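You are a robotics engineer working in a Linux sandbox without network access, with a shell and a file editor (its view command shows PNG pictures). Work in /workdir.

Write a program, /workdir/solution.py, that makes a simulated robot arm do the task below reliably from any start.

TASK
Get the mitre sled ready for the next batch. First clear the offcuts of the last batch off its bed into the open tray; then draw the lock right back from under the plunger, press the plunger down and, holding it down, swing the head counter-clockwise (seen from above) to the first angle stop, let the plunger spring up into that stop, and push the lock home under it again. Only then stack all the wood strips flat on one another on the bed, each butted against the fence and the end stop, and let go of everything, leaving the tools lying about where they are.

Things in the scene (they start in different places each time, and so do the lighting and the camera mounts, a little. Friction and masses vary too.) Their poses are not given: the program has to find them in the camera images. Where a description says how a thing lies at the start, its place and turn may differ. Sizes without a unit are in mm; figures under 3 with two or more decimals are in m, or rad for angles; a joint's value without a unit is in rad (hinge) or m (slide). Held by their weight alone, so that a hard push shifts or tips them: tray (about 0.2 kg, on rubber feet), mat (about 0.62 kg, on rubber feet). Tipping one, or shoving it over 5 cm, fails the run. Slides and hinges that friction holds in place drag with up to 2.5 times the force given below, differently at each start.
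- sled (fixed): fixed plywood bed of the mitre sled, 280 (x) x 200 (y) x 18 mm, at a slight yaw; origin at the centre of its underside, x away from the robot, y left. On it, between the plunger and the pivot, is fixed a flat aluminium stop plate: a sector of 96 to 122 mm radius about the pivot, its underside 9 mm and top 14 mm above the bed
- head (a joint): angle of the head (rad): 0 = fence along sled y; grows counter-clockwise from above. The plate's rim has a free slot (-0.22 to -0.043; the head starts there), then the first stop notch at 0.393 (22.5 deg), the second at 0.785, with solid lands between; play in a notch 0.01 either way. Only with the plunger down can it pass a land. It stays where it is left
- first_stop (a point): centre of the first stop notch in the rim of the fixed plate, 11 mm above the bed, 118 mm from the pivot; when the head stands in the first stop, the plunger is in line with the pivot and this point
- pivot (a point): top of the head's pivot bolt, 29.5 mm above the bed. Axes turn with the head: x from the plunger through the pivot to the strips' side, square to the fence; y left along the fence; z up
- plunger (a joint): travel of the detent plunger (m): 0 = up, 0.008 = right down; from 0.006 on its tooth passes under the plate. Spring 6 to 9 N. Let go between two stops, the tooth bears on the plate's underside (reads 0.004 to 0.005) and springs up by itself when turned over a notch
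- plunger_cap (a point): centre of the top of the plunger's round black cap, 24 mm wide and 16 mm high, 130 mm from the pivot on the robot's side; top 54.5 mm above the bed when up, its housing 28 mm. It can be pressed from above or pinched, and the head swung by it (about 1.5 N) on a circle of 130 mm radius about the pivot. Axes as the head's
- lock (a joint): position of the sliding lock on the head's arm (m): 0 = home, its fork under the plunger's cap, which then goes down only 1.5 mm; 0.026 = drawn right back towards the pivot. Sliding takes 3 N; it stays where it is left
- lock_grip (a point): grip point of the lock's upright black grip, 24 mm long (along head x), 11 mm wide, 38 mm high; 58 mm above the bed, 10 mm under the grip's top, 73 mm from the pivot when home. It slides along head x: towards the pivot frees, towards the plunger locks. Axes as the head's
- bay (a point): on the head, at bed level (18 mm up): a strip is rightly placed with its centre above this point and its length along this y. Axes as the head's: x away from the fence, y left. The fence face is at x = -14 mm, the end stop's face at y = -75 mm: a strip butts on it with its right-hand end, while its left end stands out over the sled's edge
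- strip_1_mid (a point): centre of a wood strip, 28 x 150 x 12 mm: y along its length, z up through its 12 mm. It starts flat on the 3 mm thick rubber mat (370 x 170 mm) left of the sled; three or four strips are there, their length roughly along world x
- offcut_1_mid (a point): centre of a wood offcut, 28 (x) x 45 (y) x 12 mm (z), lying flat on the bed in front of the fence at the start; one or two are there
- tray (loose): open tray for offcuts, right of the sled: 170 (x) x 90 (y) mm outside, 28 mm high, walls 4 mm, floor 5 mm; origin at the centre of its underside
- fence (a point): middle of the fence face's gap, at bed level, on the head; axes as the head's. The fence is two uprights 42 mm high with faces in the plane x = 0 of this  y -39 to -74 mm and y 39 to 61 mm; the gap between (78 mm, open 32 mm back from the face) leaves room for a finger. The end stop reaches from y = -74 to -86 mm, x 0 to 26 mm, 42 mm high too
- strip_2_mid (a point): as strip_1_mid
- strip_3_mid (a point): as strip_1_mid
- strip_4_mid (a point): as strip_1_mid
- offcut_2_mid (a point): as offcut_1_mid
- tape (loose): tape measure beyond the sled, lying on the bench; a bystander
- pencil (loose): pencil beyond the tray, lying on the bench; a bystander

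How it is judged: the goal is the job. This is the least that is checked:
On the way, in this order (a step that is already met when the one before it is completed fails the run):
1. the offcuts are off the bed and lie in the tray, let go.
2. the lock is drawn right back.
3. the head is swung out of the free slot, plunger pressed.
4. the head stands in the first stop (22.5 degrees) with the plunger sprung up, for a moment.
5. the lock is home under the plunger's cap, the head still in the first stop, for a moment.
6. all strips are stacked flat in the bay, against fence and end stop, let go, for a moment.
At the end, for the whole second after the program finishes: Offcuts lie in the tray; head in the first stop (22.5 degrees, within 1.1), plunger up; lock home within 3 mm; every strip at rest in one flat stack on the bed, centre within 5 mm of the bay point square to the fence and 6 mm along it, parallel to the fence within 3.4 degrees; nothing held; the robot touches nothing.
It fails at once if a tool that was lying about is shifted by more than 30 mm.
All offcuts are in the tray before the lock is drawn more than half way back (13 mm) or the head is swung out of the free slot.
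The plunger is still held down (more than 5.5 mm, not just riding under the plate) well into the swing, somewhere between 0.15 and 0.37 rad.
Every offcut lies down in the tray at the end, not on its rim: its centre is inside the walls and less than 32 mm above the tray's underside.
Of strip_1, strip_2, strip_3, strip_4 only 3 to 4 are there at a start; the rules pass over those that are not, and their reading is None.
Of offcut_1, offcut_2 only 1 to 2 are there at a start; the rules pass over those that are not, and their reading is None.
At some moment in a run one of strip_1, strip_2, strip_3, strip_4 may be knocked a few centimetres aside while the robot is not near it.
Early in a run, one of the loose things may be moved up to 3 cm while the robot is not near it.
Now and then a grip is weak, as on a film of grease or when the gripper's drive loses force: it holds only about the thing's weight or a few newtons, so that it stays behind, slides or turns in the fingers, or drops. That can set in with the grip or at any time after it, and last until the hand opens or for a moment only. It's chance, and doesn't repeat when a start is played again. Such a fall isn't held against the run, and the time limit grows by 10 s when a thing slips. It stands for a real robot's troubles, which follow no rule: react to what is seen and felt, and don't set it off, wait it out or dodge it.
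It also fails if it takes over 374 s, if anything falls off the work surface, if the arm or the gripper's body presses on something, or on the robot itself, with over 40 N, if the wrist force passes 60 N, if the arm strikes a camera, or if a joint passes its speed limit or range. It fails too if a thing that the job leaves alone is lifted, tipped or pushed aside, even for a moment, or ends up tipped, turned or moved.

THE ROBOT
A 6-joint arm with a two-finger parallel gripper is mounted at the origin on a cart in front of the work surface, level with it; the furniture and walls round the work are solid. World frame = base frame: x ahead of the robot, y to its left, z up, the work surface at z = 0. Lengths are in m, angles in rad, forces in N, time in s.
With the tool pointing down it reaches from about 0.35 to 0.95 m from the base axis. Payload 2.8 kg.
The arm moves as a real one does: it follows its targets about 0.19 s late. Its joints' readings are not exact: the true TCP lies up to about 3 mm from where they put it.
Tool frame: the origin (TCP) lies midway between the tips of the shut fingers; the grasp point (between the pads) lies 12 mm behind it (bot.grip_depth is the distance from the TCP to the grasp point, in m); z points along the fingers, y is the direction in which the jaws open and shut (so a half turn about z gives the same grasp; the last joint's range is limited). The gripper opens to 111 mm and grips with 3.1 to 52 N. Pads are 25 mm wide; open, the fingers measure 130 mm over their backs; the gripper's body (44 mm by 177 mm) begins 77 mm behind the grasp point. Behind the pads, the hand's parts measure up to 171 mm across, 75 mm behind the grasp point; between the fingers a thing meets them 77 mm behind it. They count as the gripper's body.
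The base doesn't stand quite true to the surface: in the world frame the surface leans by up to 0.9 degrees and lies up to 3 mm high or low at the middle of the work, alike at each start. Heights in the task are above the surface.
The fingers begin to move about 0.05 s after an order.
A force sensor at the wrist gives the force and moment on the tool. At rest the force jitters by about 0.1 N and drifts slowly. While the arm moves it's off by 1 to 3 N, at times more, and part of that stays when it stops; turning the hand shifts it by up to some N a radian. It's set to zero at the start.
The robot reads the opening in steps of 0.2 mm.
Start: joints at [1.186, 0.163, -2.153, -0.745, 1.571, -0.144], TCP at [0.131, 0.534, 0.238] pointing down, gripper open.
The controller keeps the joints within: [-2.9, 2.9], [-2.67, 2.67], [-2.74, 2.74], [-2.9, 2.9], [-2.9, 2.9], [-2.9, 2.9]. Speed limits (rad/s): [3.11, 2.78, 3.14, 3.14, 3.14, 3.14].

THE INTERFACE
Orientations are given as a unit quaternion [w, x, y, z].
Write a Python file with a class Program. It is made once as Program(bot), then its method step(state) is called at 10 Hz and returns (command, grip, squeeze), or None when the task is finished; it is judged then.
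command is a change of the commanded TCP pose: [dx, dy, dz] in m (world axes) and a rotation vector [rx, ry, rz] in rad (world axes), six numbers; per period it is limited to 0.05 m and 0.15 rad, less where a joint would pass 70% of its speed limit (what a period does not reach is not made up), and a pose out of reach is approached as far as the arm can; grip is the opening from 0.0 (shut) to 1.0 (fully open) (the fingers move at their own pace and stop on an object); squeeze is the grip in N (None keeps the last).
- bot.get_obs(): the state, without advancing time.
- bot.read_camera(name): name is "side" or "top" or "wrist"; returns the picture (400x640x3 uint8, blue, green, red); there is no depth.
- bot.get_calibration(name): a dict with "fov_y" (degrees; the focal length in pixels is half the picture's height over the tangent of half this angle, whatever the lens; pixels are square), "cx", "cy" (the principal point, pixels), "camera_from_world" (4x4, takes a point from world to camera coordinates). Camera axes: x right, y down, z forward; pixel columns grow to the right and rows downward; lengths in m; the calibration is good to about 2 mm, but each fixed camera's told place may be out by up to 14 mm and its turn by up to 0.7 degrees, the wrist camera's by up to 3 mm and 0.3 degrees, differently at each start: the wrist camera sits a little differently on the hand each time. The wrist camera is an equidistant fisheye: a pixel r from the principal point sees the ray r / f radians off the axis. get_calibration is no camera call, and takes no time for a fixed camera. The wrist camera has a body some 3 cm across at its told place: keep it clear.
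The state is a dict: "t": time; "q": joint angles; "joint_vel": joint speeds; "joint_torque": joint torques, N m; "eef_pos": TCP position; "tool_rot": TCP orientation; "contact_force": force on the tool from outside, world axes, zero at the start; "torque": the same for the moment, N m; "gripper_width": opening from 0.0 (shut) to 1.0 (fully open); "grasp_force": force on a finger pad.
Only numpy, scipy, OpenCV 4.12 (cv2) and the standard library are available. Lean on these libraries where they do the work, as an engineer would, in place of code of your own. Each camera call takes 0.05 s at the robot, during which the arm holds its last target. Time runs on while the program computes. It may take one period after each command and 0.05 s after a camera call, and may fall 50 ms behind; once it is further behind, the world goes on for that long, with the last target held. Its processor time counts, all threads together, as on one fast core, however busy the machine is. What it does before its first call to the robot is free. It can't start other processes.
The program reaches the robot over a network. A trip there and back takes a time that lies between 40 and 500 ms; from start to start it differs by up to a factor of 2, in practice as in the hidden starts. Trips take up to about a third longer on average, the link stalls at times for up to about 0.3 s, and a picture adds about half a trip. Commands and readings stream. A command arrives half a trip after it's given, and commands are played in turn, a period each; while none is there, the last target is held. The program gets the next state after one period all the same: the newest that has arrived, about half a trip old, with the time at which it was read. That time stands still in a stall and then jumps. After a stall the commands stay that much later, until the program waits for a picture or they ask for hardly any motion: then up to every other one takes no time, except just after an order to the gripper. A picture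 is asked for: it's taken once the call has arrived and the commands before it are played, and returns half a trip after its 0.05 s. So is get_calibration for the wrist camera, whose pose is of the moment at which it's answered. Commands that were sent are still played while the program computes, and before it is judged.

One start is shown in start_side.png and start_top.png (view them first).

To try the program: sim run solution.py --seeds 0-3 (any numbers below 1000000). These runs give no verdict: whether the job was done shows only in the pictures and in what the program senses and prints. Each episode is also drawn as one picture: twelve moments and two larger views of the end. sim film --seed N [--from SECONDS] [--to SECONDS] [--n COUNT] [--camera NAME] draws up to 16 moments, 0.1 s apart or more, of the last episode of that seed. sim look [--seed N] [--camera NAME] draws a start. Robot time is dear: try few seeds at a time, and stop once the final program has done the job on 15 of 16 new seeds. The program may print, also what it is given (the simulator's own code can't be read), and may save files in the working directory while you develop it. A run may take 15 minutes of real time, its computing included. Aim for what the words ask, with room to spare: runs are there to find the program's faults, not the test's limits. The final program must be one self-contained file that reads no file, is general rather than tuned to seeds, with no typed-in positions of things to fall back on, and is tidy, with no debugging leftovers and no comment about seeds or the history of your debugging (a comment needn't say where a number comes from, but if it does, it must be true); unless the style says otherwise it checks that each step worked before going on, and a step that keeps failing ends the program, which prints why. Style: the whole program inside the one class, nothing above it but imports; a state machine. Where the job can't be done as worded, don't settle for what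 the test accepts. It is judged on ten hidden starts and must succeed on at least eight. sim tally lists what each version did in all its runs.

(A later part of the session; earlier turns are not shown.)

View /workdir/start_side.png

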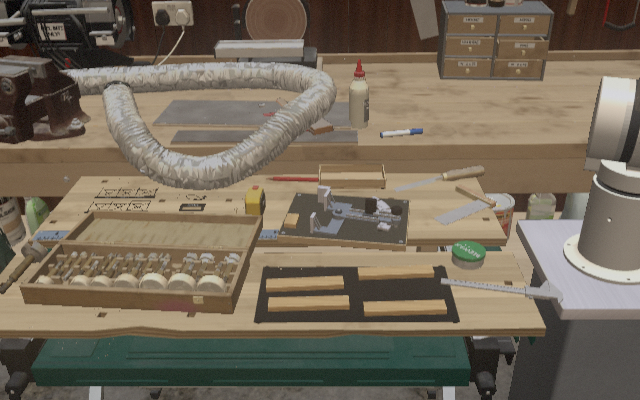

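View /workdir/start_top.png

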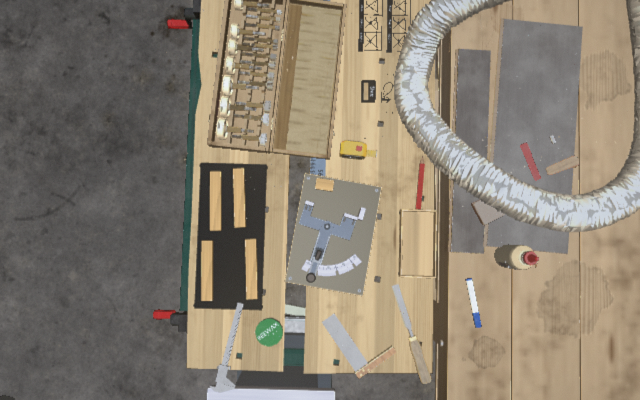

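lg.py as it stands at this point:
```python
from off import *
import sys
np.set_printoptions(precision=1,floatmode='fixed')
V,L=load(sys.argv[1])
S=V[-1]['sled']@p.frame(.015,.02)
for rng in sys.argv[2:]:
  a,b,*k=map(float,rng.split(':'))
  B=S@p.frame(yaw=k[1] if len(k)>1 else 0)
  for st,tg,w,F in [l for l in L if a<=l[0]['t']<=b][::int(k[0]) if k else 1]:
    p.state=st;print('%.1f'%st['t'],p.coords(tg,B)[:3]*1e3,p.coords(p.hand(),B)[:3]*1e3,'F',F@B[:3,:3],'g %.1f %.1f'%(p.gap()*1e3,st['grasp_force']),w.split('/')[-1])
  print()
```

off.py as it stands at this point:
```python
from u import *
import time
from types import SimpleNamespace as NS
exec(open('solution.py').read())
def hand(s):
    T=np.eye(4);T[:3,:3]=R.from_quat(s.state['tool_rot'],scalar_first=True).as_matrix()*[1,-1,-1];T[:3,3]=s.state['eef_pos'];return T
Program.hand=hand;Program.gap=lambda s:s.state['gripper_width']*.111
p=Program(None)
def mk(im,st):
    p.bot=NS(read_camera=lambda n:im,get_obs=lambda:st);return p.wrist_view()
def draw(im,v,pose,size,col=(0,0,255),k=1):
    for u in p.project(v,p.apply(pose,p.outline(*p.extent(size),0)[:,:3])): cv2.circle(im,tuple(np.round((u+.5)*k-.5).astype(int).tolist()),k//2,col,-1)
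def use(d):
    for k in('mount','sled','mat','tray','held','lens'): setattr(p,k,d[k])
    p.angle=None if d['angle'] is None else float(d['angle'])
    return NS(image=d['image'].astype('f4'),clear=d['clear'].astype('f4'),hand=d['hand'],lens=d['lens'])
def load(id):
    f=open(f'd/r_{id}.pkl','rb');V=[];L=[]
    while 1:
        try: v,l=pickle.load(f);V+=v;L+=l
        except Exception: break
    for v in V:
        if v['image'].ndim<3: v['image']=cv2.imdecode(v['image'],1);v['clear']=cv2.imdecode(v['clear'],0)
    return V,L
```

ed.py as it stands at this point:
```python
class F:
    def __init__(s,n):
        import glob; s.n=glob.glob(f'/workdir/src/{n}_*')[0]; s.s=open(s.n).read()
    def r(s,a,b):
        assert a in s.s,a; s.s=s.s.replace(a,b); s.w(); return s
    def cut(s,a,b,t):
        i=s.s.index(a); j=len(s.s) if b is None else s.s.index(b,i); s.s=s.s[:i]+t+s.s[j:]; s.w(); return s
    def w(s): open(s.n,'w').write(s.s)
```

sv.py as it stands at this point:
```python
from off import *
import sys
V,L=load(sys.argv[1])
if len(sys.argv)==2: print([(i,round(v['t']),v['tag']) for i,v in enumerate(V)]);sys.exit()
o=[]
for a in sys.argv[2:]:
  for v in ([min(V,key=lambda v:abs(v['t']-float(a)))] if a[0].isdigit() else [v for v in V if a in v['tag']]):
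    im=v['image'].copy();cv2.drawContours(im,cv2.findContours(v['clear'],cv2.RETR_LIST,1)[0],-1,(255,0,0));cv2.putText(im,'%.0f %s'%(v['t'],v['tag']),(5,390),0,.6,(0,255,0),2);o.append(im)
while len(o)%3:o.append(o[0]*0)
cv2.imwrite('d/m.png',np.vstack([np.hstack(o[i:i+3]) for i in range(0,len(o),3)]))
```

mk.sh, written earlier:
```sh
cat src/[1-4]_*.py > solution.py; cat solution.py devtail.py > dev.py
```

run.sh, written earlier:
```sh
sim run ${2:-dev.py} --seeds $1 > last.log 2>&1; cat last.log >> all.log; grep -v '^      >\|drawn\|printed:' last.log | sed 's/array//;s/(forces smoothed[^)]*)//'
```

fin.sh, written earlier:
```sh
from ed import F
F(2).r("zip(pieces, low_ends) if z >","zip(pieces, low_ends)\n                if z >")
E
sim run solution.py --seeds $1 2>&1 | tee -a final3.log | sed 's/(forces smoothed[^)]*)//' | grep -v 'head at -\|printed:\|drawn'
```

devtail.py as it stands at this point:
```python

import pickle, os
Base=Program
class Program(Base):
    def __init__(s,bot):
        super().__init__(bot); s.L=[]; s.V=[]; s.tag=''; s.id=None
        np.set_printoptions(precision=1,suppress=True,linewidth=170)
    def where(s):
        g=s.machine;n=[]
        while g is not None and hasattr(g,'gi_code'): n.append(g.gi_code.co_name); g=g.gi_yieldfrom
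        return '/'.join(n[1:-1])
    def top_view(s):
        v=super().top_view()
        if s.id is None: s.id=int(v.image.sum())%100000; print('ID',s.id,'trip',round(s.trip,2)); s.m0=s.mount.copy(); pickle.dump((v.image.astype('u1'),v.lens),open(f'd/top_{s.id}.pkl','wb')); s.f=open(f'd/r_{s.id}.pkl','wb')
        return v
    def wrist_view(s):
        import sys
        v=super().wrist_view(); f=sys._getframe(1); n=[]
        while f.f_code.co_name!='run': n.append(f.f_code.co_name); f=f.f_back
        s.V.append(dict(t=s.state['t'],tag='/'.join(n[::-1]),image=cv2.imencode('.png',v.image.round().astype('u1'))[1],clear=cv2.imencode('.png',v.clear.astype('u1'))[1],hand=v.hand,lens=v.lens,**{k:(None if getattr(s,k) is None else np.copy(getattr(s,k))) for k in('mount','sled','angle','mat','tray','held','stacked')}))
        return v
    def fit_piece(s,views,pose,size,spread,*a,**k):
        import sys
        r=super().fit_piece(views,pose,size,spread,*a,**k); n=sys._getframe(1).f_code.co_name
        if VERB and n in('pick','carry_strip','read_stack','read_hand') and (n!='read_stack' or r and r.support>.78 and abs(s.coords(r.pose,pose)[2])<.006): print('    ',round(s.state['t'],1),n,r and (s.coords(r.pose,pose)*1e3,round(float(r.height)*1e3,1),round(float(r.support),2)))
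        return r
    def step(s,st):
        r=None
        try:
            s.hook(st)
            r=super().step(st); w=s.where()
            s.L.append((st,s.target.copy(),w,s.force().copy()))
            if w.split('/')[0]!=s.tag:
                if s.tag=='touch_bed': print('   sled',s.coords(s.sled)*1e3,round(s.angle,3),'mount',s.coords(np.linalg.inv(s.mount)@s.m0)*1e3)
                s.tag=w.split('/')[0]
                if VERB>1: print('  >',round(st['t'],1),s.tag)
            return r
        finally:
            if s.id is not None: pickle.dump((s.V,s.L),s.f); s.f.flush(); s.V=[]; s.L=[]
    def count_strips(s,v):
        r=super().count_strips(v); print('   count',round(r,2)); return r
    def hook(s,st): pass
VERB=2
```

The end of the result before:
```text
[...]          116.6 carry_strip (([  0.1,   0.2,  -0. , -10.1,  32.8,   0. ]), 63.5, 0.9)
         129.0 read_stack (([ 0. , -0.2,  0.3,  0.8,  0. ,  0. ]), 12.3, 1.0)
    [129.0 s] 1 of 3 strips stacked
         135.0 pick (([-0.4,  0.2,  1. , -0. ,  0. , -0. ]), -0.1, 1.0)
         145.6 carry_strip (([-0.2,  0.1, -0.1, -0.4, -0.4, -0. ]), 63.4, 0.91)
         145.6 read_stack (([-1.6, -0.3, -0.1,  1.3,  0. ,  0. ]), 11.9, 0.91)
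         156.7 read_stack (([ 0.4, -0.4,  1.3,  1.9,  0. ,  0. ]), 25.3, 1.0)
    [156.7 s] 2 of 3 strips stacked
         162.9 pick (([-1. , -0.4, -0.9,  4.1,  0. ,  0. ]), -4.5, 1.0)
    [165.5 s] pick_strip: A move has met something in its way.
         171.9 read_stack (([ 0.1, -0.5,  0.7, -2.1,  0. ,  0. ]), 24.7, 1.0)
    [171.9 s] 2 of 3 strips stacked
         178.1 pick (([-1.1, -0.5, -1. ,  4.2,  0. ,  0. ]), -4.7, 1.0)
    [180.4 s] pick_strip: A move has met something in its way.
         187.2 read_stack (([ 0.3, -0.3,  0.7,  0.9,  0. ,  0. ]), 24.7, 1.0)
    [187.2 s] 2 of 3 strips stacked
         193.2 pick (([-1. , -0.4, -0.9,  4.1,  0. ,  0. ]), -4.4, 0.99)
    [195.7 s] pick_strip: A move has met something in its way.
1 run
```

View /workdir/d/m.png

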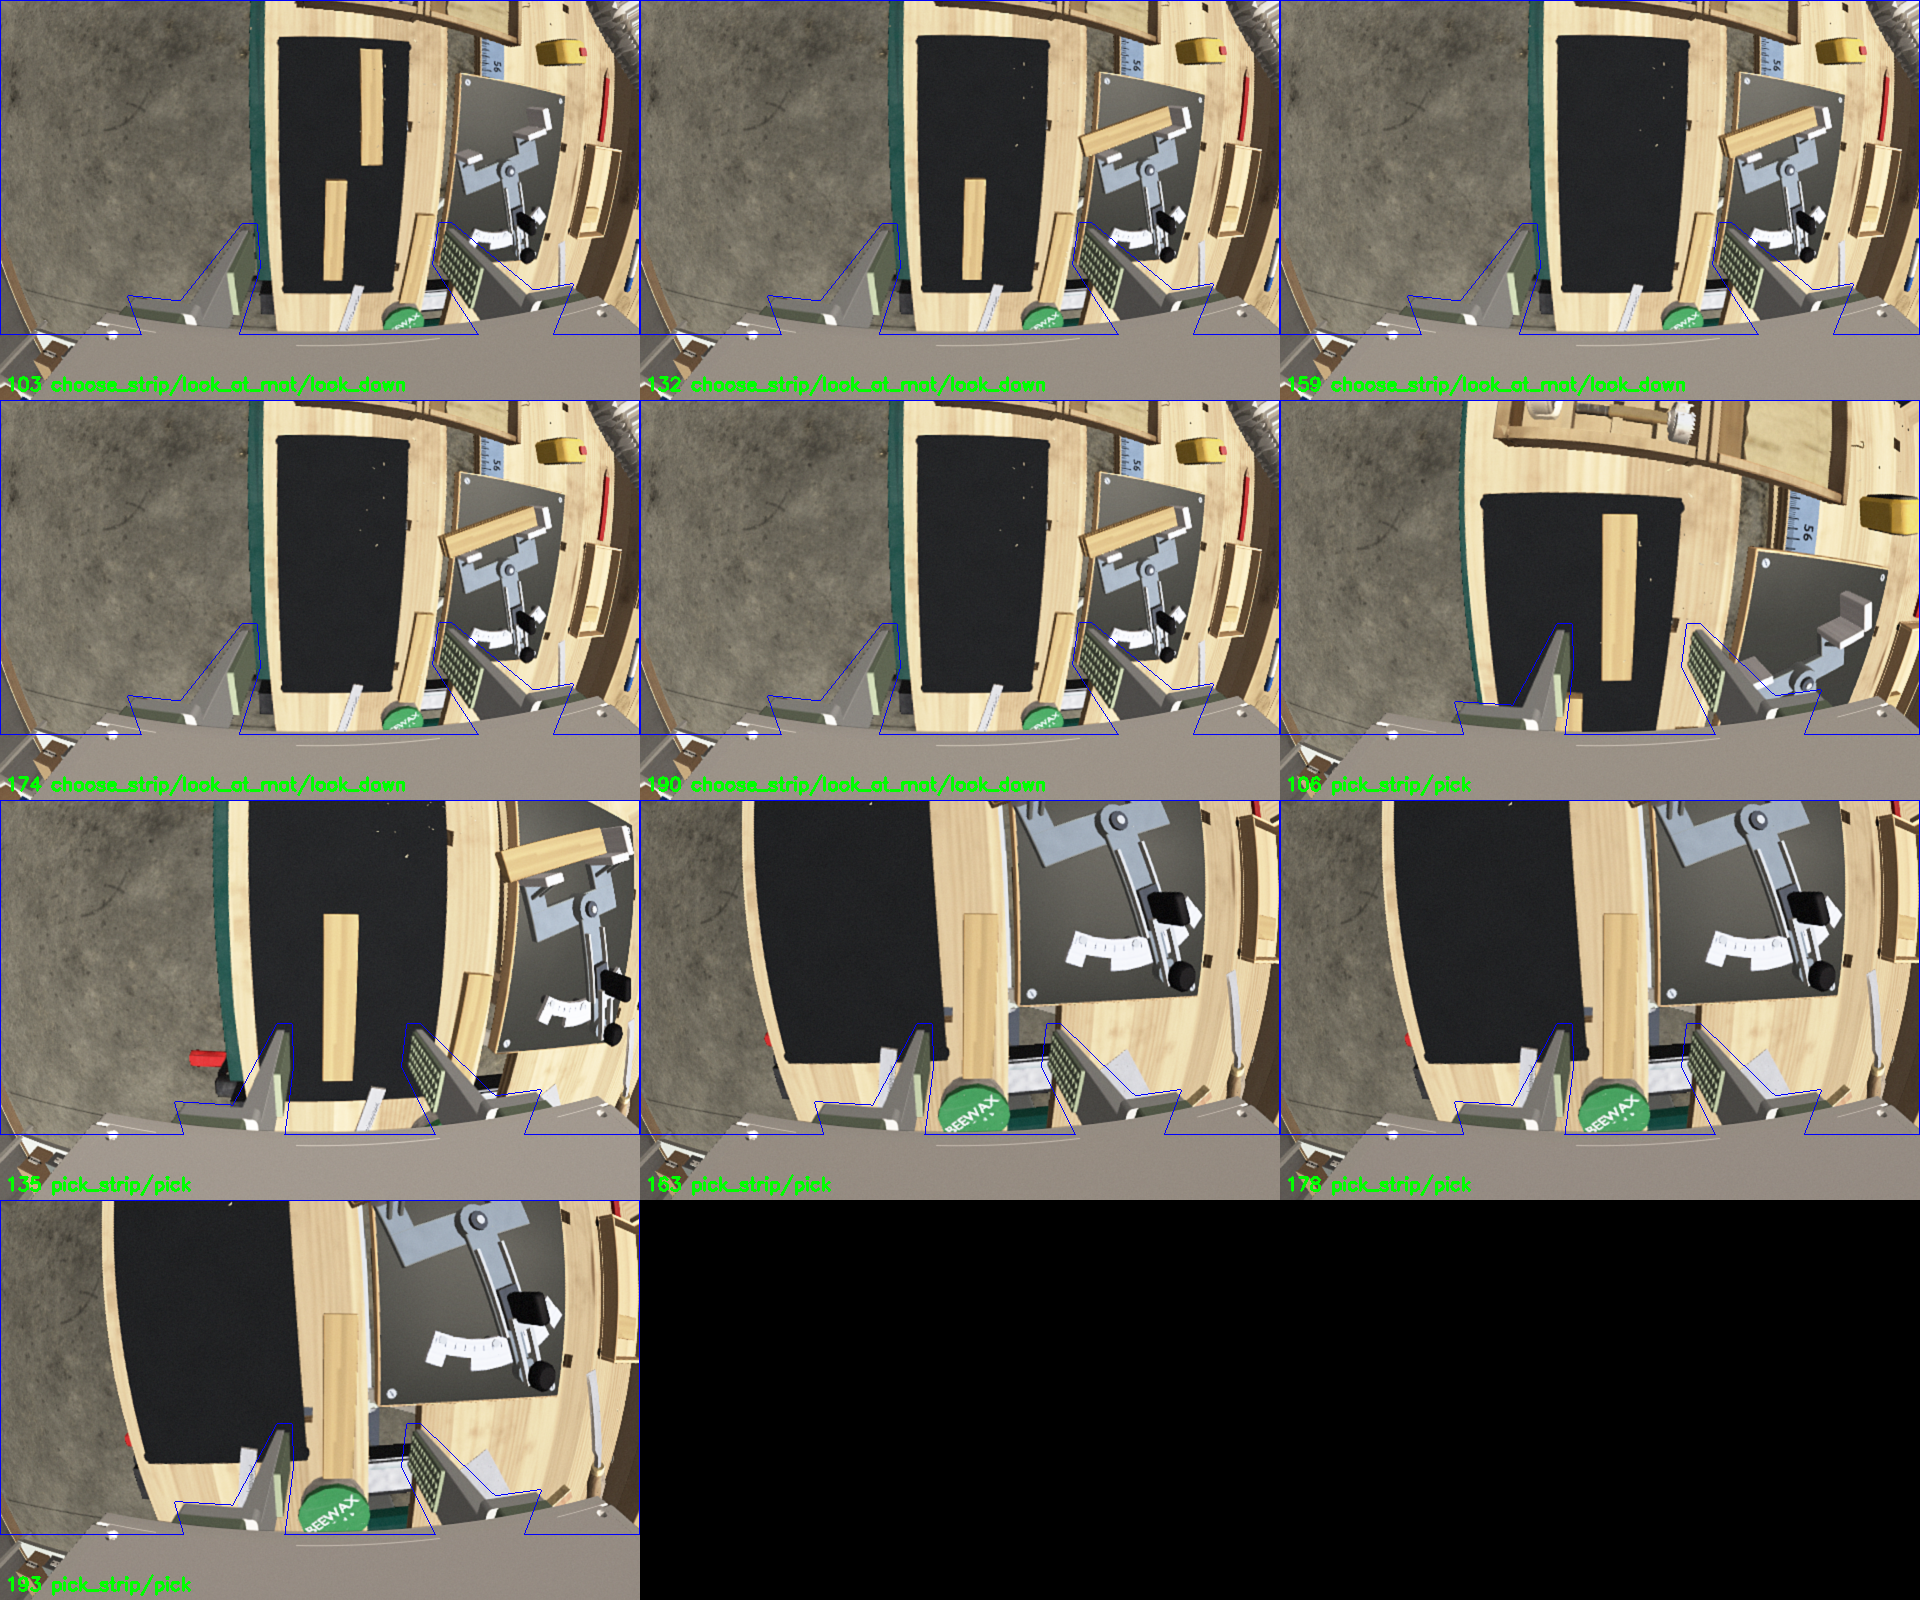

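```bash
cd /workdir && python3 lg.py 38280 163:169.5:2; python3 - <<'E'
from off import *
V,L=load(38280)
for st,tg,w,F in [l for l in L if 164<l[0]['t']<168][::2]: print(round(st['t'],1),np.round(st['q'],2),np.round(st['eef_pos'],3),np.round(st['torque'],2),np.round(st['contact_force'],1))
print(p.coords(np.linalg.inv(V[-1]['mount'])))
for id in (38280,1080,96864,4128,10160,29456):
  V,L=load(id); r=[(np.hypot(*l[0]['eef_pos'][:2]),l[0]['eef_pos'][2],l[0]['q'][2],np.linalg.norm(l[3])) for l in L if l[0]['eef_pos'][2]<.03]; print(id,np.round(min(r),3))
E
sim film --seed 207 --from 164.6 --to 165.8 --n 4 --camera side; cp $(ls -t pics/part_*_207.png | head -1) d/k.png
```

View /workdir/d/k.png

```text
163.1 [-152.2  110.8   59.7] [-151.1  111.5   85.6] F [-0.2 -0.1 -0.2] g 70.1 0.0 glide
163.3 [-152.3  110.8   54.3] [-151.2  111.5   85.6] F [-0.2 -0.1  0.1] g 70.1 0.0 glide
163.5 [-152.3  110.8   49.0] [-150.2  111.3   84.8] F [-0.6 -0.1  0.5] g 56.6 0.0 glide
163.7 [-152.3  110.8   40.1] [-150.0  111.4   74.7] F [-0.0  0.4  0.2] g 48.4 0.0 glide
164.0 [-152.3  110.8   29.1] [-153.3  111.4   54.1] F [-0.5 -0.8 -0.4] g 48.0 0.0 glide
164.1 [-152.3  110.8   17.7] [-151.5  111.1   54.0] F [ 0.4  0.4 -0.1] g 48.0 0.0 glide
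164.3 [-152.3  110.8    7.6] [-151.5  111.1   46.4] F [ 0.3 -0.4  0.4] g 48.0 0.0 glide
164.6 [-152.3  110.8    0.3] [-152.8  111.4   33.6] F [ 0.5 -0.2 -0.4] g 48.0 0.0 glide
164.7 [-152.3  110.8   -2.5] [-153.7  111.6   24.9] F [-0.1 -0.5 -0.4] g 48.0 0.0 glide
165.0 [-152.3  110.8   -3.2] [-154.7  111.8   12.3] F [ 0.5 -0.1 -0.6] g 48.0 0.0 creep
165.1 [-152.3  110.8   -3.8] [-153.3  111.3    6.0] F [ 0.3 -0.4 -0.3] g 48.0 0.0 creep
165.4 [-152.3  110.8   -4.5] [-152.6  111.1   -1.0] F [-0.8  3.9  2.2] g 48.0 1.7 creep
165.5 [-153.1  113.0   -2.6] [-152.3  111.1   -1.6] F [-2.0  5.3  4.4] g 48.0 2.7 set_jaws
165.7 [-153.1  113.0   -2.6] [-152.0  111.1   -2.1] F [-2.2  6.7  6.1] g 48.0 3.7 set_jaws
165.9 [-153.1  113.0   -2.6] [-151.7  111.0   -2.5] F [-2.3  8.6  7.9] g 48.0 4.5 set_jaws
166.2 [-153.1  113.0   -2.6] [-151.4  113.3   -2.6] F [-9.8 28.3 25.6] g 52.8 14.9 set_jaws
166.4 [-153.1  113.0   -2.6] [-151.4  113.3   -2.6] F [-9.0 27.8 24.9] g 52.8 14.9 set_jaws
166.5 [-153.1  113.0   -2.6] [-151.3  113.3   -2.6] F [-9.0 27.6 25.0] g 52.8 14.9 set_jaws
166.7 [-153.1  113.0   -2.6] [-151.4  113.3   -2.6] F [-8.8 27.9 24.8] g 52.8 14.9 set_jaws
167.0 [-153.1  113.0   -2.6] [-151.4  113.3   -2.6] F [-8.8 27.9 24.8] g 52.8 14.9 set_jaws
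167.2 [-153.1  113.0   -2.6] [-151.3  113.3   -2.6] F [-8.5 27.8 24.9] g 52.8 14.9 set_jaws
167.3 [-153.1  113.0   -2.6] [-151.4  113.3   -2.6] F [-9.0 27.8 25.0] g 52.8 14.9 set_jaws
167.6 [-153.1  113.0   -2.6] [-151.4  113.3   -2.6] F [-8.9 27.8 24.7] g 52.8 14.9 set_jaws
167.8 [-153.1  113.0   14.8] [-151.4  113.3   -2.6] F [-8.8 28.0 25.0] g 52.8 14.9 glide
168.0 [-153.1  113.0   50.5] [-151.4  113.3   -2.6] F [-8.8 27.8 24.8] g 52.8 14.9 glide
168.1 [-153.1  113.0   80.1] [-151.3  113.3   -2.5] F [-8.9 27.9 23.9] g 52.8 14.9 glide
168.4 [-153.1  113.0   85.0] [-151.8  110.4    5.9] F [-0.3 -2.9 -0.9] g 57.5 0.0 settle
168.6 [-153.1  113.0   85.0] [-148.6  109.5   37.8] F [ 0.6 -1.4 -1.9] g 57.9 0.0 settle
168.8 [-153.1  113.0   85.0] [-148.8  109.4   73.6] F [ 0.3  1.8 -0.1] g 57.9 0.0 settle
168.9 [-153.1  113.0   85.0] [-150.6  109.6   85.2] F [-0.1  0.0  0.2] g 57.9 0.0 settle
169.2 [-153.1  113.0   85.0] [-153.6  111.2   83.4] F [-0.1 -0.4 -0.9] g 57.9 0.0 settle
169.4 [-153.1  113.0   85.0] [-153.2  112.9   84.8] F [-0.4 -0.4  0.1] g 57.9 0.0 settle

164.1 [-0.2   0.54 -2.71 -1.67  1.57 -0.14] [ 0.402 -0.004  0.073] [-0.01  0.02 -0.01] [-0.4 -0.5  0.3]
164.3 [-0.2   0.58 -2.71 -1.71  1.57 -0.14] [ 0.402 -0.004  0.067] [-0.01  0.02 -0.  ] [-0.3 -1.3 -0.7]
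164.4 [-0.2   0.61 -2.71 -1.75  1.57 -0.14] [ 0.402 -0.004  0.06 ] [-0.02 -0.    0.01] [ 0.3 -0.7 -0.3]
164.7 [-0.2   0.68 -2.71 -1.82  1.57 -0.14] [ 0.4   -0.003  0.047] [-0.03 -0.01  0.01] [-0.2 -0.6 -0.3]
164.8 [-0.2   0.73 -2.71 -1.86  1.57 -0.14] [ 0.399 -0.003  0.038] [-0.02 -0.02 -0.01] [-0.  -1.1  0.1]
165.1 [-0.2   0.8  -2.7  -1.92  1.57 -0.14] [ 0.4   -0.003  0.026] [-0.02  0.01  0.01] [-0.1 -0.9 -0.5]
165.2 [-0.21  0.82 -2.7  -1.94  1.57 -0.14] [ 0.4   -0.004  0.021] [-0.02 -0.    0.01] [-0.3 -0.3 -0.5]
165.5 [-0.21  0.85 -2.69 -1.96  1.57 -0.14] [ 0.401 -0.004  0.017] [ 0.87  0.28 -0.02] [-1.6  4.5  4.1]
165.6 [-0.21  0.85 -2.69 -1.97  1.57 -0.14] [ 0.401 -0.004  0.017] [ 1.05  0.43 -0.02] [-2.3  5.7  4.7]
165.8 [-0.21  0.85 -2.69 -1.97  1.57 -0.14] [ 0.402 -0.004  0.016] [1.39 0.32 0.01] [-1.8  7.6  6.9]
166.1 [-0.21  0.85 -2.69 -1.97  1.57 -0.14] [ 0.402 -0.003  0.016] [3.43 0.71 0.02] [-4.4 19.3 15.6]
166.3 [-0.21  0.85 -2.69 -1.97  1.58 -0.14] [ 0.402 -0.002  0.016] [ 4.97  1.61 -0.11] [-8.4 27.7 25.3]
166.4 [-0.21  0.85 -2.69 -1.97  1.58 -0.14] [ 0.402 -0.002  0.016] [ 4.95  1.53 -0.08] [-8.6 27.6 25. ]
166.7 [-0.21  0.85 -2.69 -1.97  1.58 -0.14] [ 0.402 -0.002  0.016] [ 4.95  1.54 -0.09] [-8.1 27.9 24.9]
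166.8 [-0.21  0.85 -2.69 -1.97  1.58 -0.14] [ 0.402 -0.002  0.016] [ 4.94  1.51 -0.08] [-8.2 27.9 24.9]
167.1 [-0.21  0.85 -2.69 -1.97  1.58 -0.14] [ 0.402 -0.002  0.016] [ 4.96  1.53 -0.09] [-8.1 27.7 25. ]
167.2 [-0.21  0.85 -2.69 -1.97  1.58 -0.14] [ 0.402 -0.002  0.016] [ 4.96  1.52 -0.09] [-8.1 27.7 25.1]
167.5 [-0.21  0.85 -2.69 -1.97  1.58 -0.14] [ 0.402 -0.002  0.016] [ 4.97  1.53 -0.09] [-8.3 27.6 25.1]
167.7 [-0.21  0.85 -2.69 -1.97  1.58 -0.14] [ 0.402 -0.002  0.016] [ 4.95  1.52 -0.08] [-8.  27.9 25. ]
167.9 [-0.21  0.85 -2.69 -1.97  1.58 -0.14] [ 0.402 -0.002  0.016] [ 4.96  1.53 -0.09] [-8.2 27.8 25. ]
[ 0.0801  0.0201  0.165  -1.5698 -0.0024  2.8462]
38280 [ 0.398  0.029 -2.707  1.261]
1080 [ 0.461  0.03  -2.529  0.462]
96864 [ 0.443  0.025 -2.579  0.231]
4128 [ 0.428  0.029 -2.623  1.15 ]
10160 [ 0.437  0.029 -2.593  0.809]
29456 [ 0.452  0.026 -2.553  1.493]
picture: /workdir/pics/part_12_207.png
```

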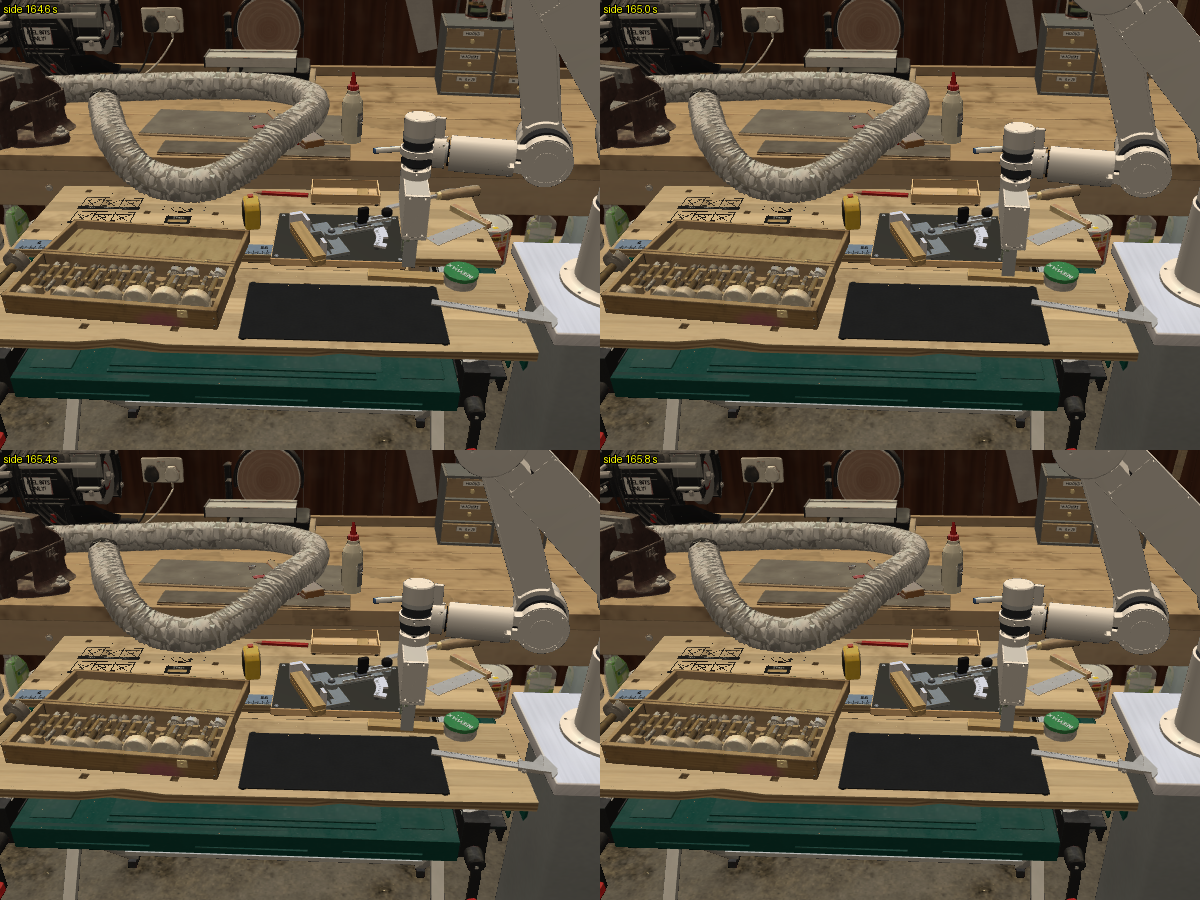

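```bash
cd /workdir && python3 - <<'E' && sh mk.sh && md5sum solution.py && sh fin.sh 207
from ed import F
f=F(2)
f.r('''            yield from self.set_jaws(min(self.gap() + 0.01, self.FULL_GAP))
''','''            if self.opening < self.gap() - 0.003:
                yield from self.set_jaws(min(self.gap() + 0.01, self.FULL_GAP))
''')
f.r('"""Ease off, let go and rise clear."""','"""Ease off, let go of whatever is gripped, and rise clear."""')
f.r('''        if piece.height < self.MAT_TOP + 1.7 * self.THICKNESS:
''','''        if piece.height < self.MAT_TOP + 1.7 * self.THICKNESS:
            points.append(self.apply(self.sled, self.outline(*self.extent(self.BED, 0.001), 0)[:, :3]))
''')
E
```

```text
aea2b205f3c72e5af18dad354c074cb2  solution.py
seed 207: ran (202.0 s, 4.6 s of it while the program computed)
  peaks : {'wrist_N': 33.94, 'joint_speed': 0.41}
    [ 46.4 s] the grip feels weak: putting the piece back to grip it afresh
    [ 46.6 s] pick_offcut: The piece has left the fingers.
    [106.3 s] head at 22.50 degrees, lock at 25.5 mm, plunger at 0.3 mm
    [115.9 s] head at 22.52 degrees, lock at -0.5 mm, plunger at 0.3 mm
    [143.9 s] 1 of 3 strips stacked
    [172.4 s] 2 of 3 strips stacked
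    [200.4 s] 3 of 3 strips stacked
    [200.4 s] done: 1 offcut(s) in the tray, head locked, 3 strips stacked
1 run
```

```bash
cd /workdir && : > final3.log; sh fin.sh 300-303 | grep -v ' of . strips stacked$'
```

```text
seed 300: ran (220.34 s, 5.16 s of it while the program computed)
  peaks : {'wrist_N': 30.15, 'joint_speed': 0.41}
    [116.5 s] head at 22.37 degrees, lock at 26.5 mm, plunger at 3.8 mm
    [125.7 s] head at 22.52 degrees, lock at 26.3 mm, plunger at -1.2 mm
    [135.0 s] head at 22.52 degrees, lock at -0.5 mm, plunger at -1.0 mm
    [218.8 s] done: 2 offcut(s) in the tray, head locked, 3 strips stacked
seed 301: ran (271.32 s, 7.61 s of it while the program computed)
  peaks : {'wrist_N': 28.83, 'joint_speed': 0.39}
    [ 84.3 s] head at 22.98 degrees, lock at 26.0 mm, plunger at 3.3 mm
    [ 92.9 s] head at 22.56 degrees, lock at 26.0 mm, plunger at -0.7 mm
    [101.2 s] head at 22.46 degrees, lock at -0.7 mm, plunger at 0.0 mm
    [113.0 s] pick_strip: The piece has left the fingers.
    [269.8 s] giving up in park_strip: no success in 5 tries
seed 302: ran (210.76 s, 4.72 s of it while the program computed)
  peaks : {'wrist_N': 30.57, 'joint_speed': 0.41}
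    [112.5 s] head at 22.94 degrees, lock at 26.5 mm, plunger at 3.5 mm
    [121.7 s] head at 22.36 degrees, lock at 26.5 mm, plunger at -0.7 mm
    [130.2 s] head at 22.35 degrees, lock at -0.2 mm, plunger at -0.5 mm
    [209.3 s] done: 2 offcut(s) in the tray, head locked, 3 strips stacked
seed 303: ran (179.85 s, 4.33 s of it while the program computed)
  peaks : {'wrist_N': 29.54, 'joint_speed': 0.42}
    [ 84.6 s] head at 22.13 degrees, lock at 25.8 mm, plunger at 3.3 mm
    [ 93.5 s] head at 22.55 degrees, lock at 25.8 mm, plunger at -1.0 mm
    [101.8 s] head at 22.50 degrees, lock at -0.2 mm, plunger at -1.0 mm
    [178.4 s] done: 1 offcut(s) in the tray, head locked, 3 strips stacked
4 run
```

```bash
cd /workdir && grep -A16 'seed 301: ' final3.log; sim film --seed 301 --from 100 --to 270 --n 16 --camera side; cp $(ls -t pics/part_*_301.png | head -1) d/k.png;  sed 's/    def hook(s,st): pass/    def hook(s,st):\n        if st["t"]>185: s.machine=iter(())/' dev.py > sec.py; sh run.sh 301 sec.py | tail -22;  ID=$(grep -o 'ID [0-9]*' last.log | cut -d' ' -f2); echo $ID; python3 sv.py $ID choose_strip
```

View /workdir/d/k.png

View /workdir/d/m.png

```text
seed 301: ran (271.32 s, 7.61 s of it while the program computed)
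  peaks (forces smoothed over 0.04 s; joint_speed as a share of its limit): {'wrist_N': 28.83, 'joint_speed': 0.39}
  printed:
    [ 60.7 s] head at -10.96 degrees, lock at 0.3 mm, plunger at 0.3 mm
    [ 68.5 s] head at -11.13 degrees, lock at 25.5 mm, plunger at -0.5 mm
    [ 84.3 s] head at 22.98 degrees, lock at 26.0 mm, plunger at 3.3 mm
    [ 92.9 s] head at 22.56 degrees, lock at 26.0 mm, plunger at -0.7 mm
    [101.2 s] head at 22.46 degrees, lock at -0.7 mm, plunger at 0.0 mm
    [113.0 s] pick_strip: The piece has left the fingers.
    [116.5 s] 0 of 3 strips stacked
    [141.1 s] 1 of 3 strips stacked
    [185.7 s] 2 of 3 strips stacked
    [269.8 s] giving up in park_strip: no success in 5 tries
seed 302: ran (210.76 s, 4.72 s of it while the program computed)
  peaks (forces smoothed over 0.04 s; joint_speed as a share of its limit): {'wrist_N': 30.57, 'joint_speed': 0.41}
  printed:
    [ 88.3 s] head at -8.35 degrees, lock at 0.8 mm, plunger at 0.0 mm
picture: /workdir/pics/part_13_301.png
    ID 29280 trip 0.21
       count 3.24
       count 3.29
       sled [ 527.  -153.7   18.   102.6    9.5   -4.5] -0.189 mount [ 2.   0.2  3.3  0.8 -1.2 -1.2]
         33.9 pick (([-0.4,  0.3,  1. , -6.5,  0. ,  0. ]), 13.5, 1.0)
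    [ 60.4 s] head at -11.06 degrees, lock at 0.3 mm, plunger at -0.2 mm
    [ 68.5 s] head at -11.22 degrees, lock at 25.5 mm, plunger at -0.2 mm
    [ 84.5 s] head at 23.00 degrees, lock at 26.0 mm, plunger at 3.5 mm
    [ 93.4 s] head at 22.60 degrees, lock at 26.3 mm, plunger at -0.7 mm
    [101.5 s] head at 22.40 degrees, lock at -0.7 mm, plunger at -0.2 mm
         107.0 pick (([-0.5,  0.9,  2.9,  0.4,  0. , -0. ]), 1.0, 1.0)
         116.0 carry_strip (([-0.6,  0.4, -0.1, -5.2,  3.2,  0. ]), 63.5, 0.91)
         127.1 read_stack (([ 0.3, -0.1,  1.3,  3. ,  0. , -0. ]), 13.3, 1.0)
    [127.1 s] 1 of 3 strips stacked
         132.0 pick (([-0.5,  0.7,  1.6,  1.3,  0. ,  0. ]), 1.0, 1.0)
         148.2 pick (([-1.2,  0.8,  2.3, -3. ,  0. ,  0. ]), 2.3, 1.0)
         157.2 carry_strip (([-0.7,  0.6, -0.1, -8.8, 16.4,  0. ]), 63.3, 0.91)
         157.2 read_stack (([-3.4, -0.6, -0.2,  4.9,  0. , -0. ]), 11.8, 0.89)
         169.0 read_stack (([ 0.3, -0. ,  1.6,  1.3,  0. , -0. ]), 25.6, 1.0)
    [169.0 s] 2 of 3 strips stacked
         174.3 pick (([ 0.5,  0.6,  3.8, -0.3,  0. ,  0. ]), 0.1, 1.0)
1 run
29280
```

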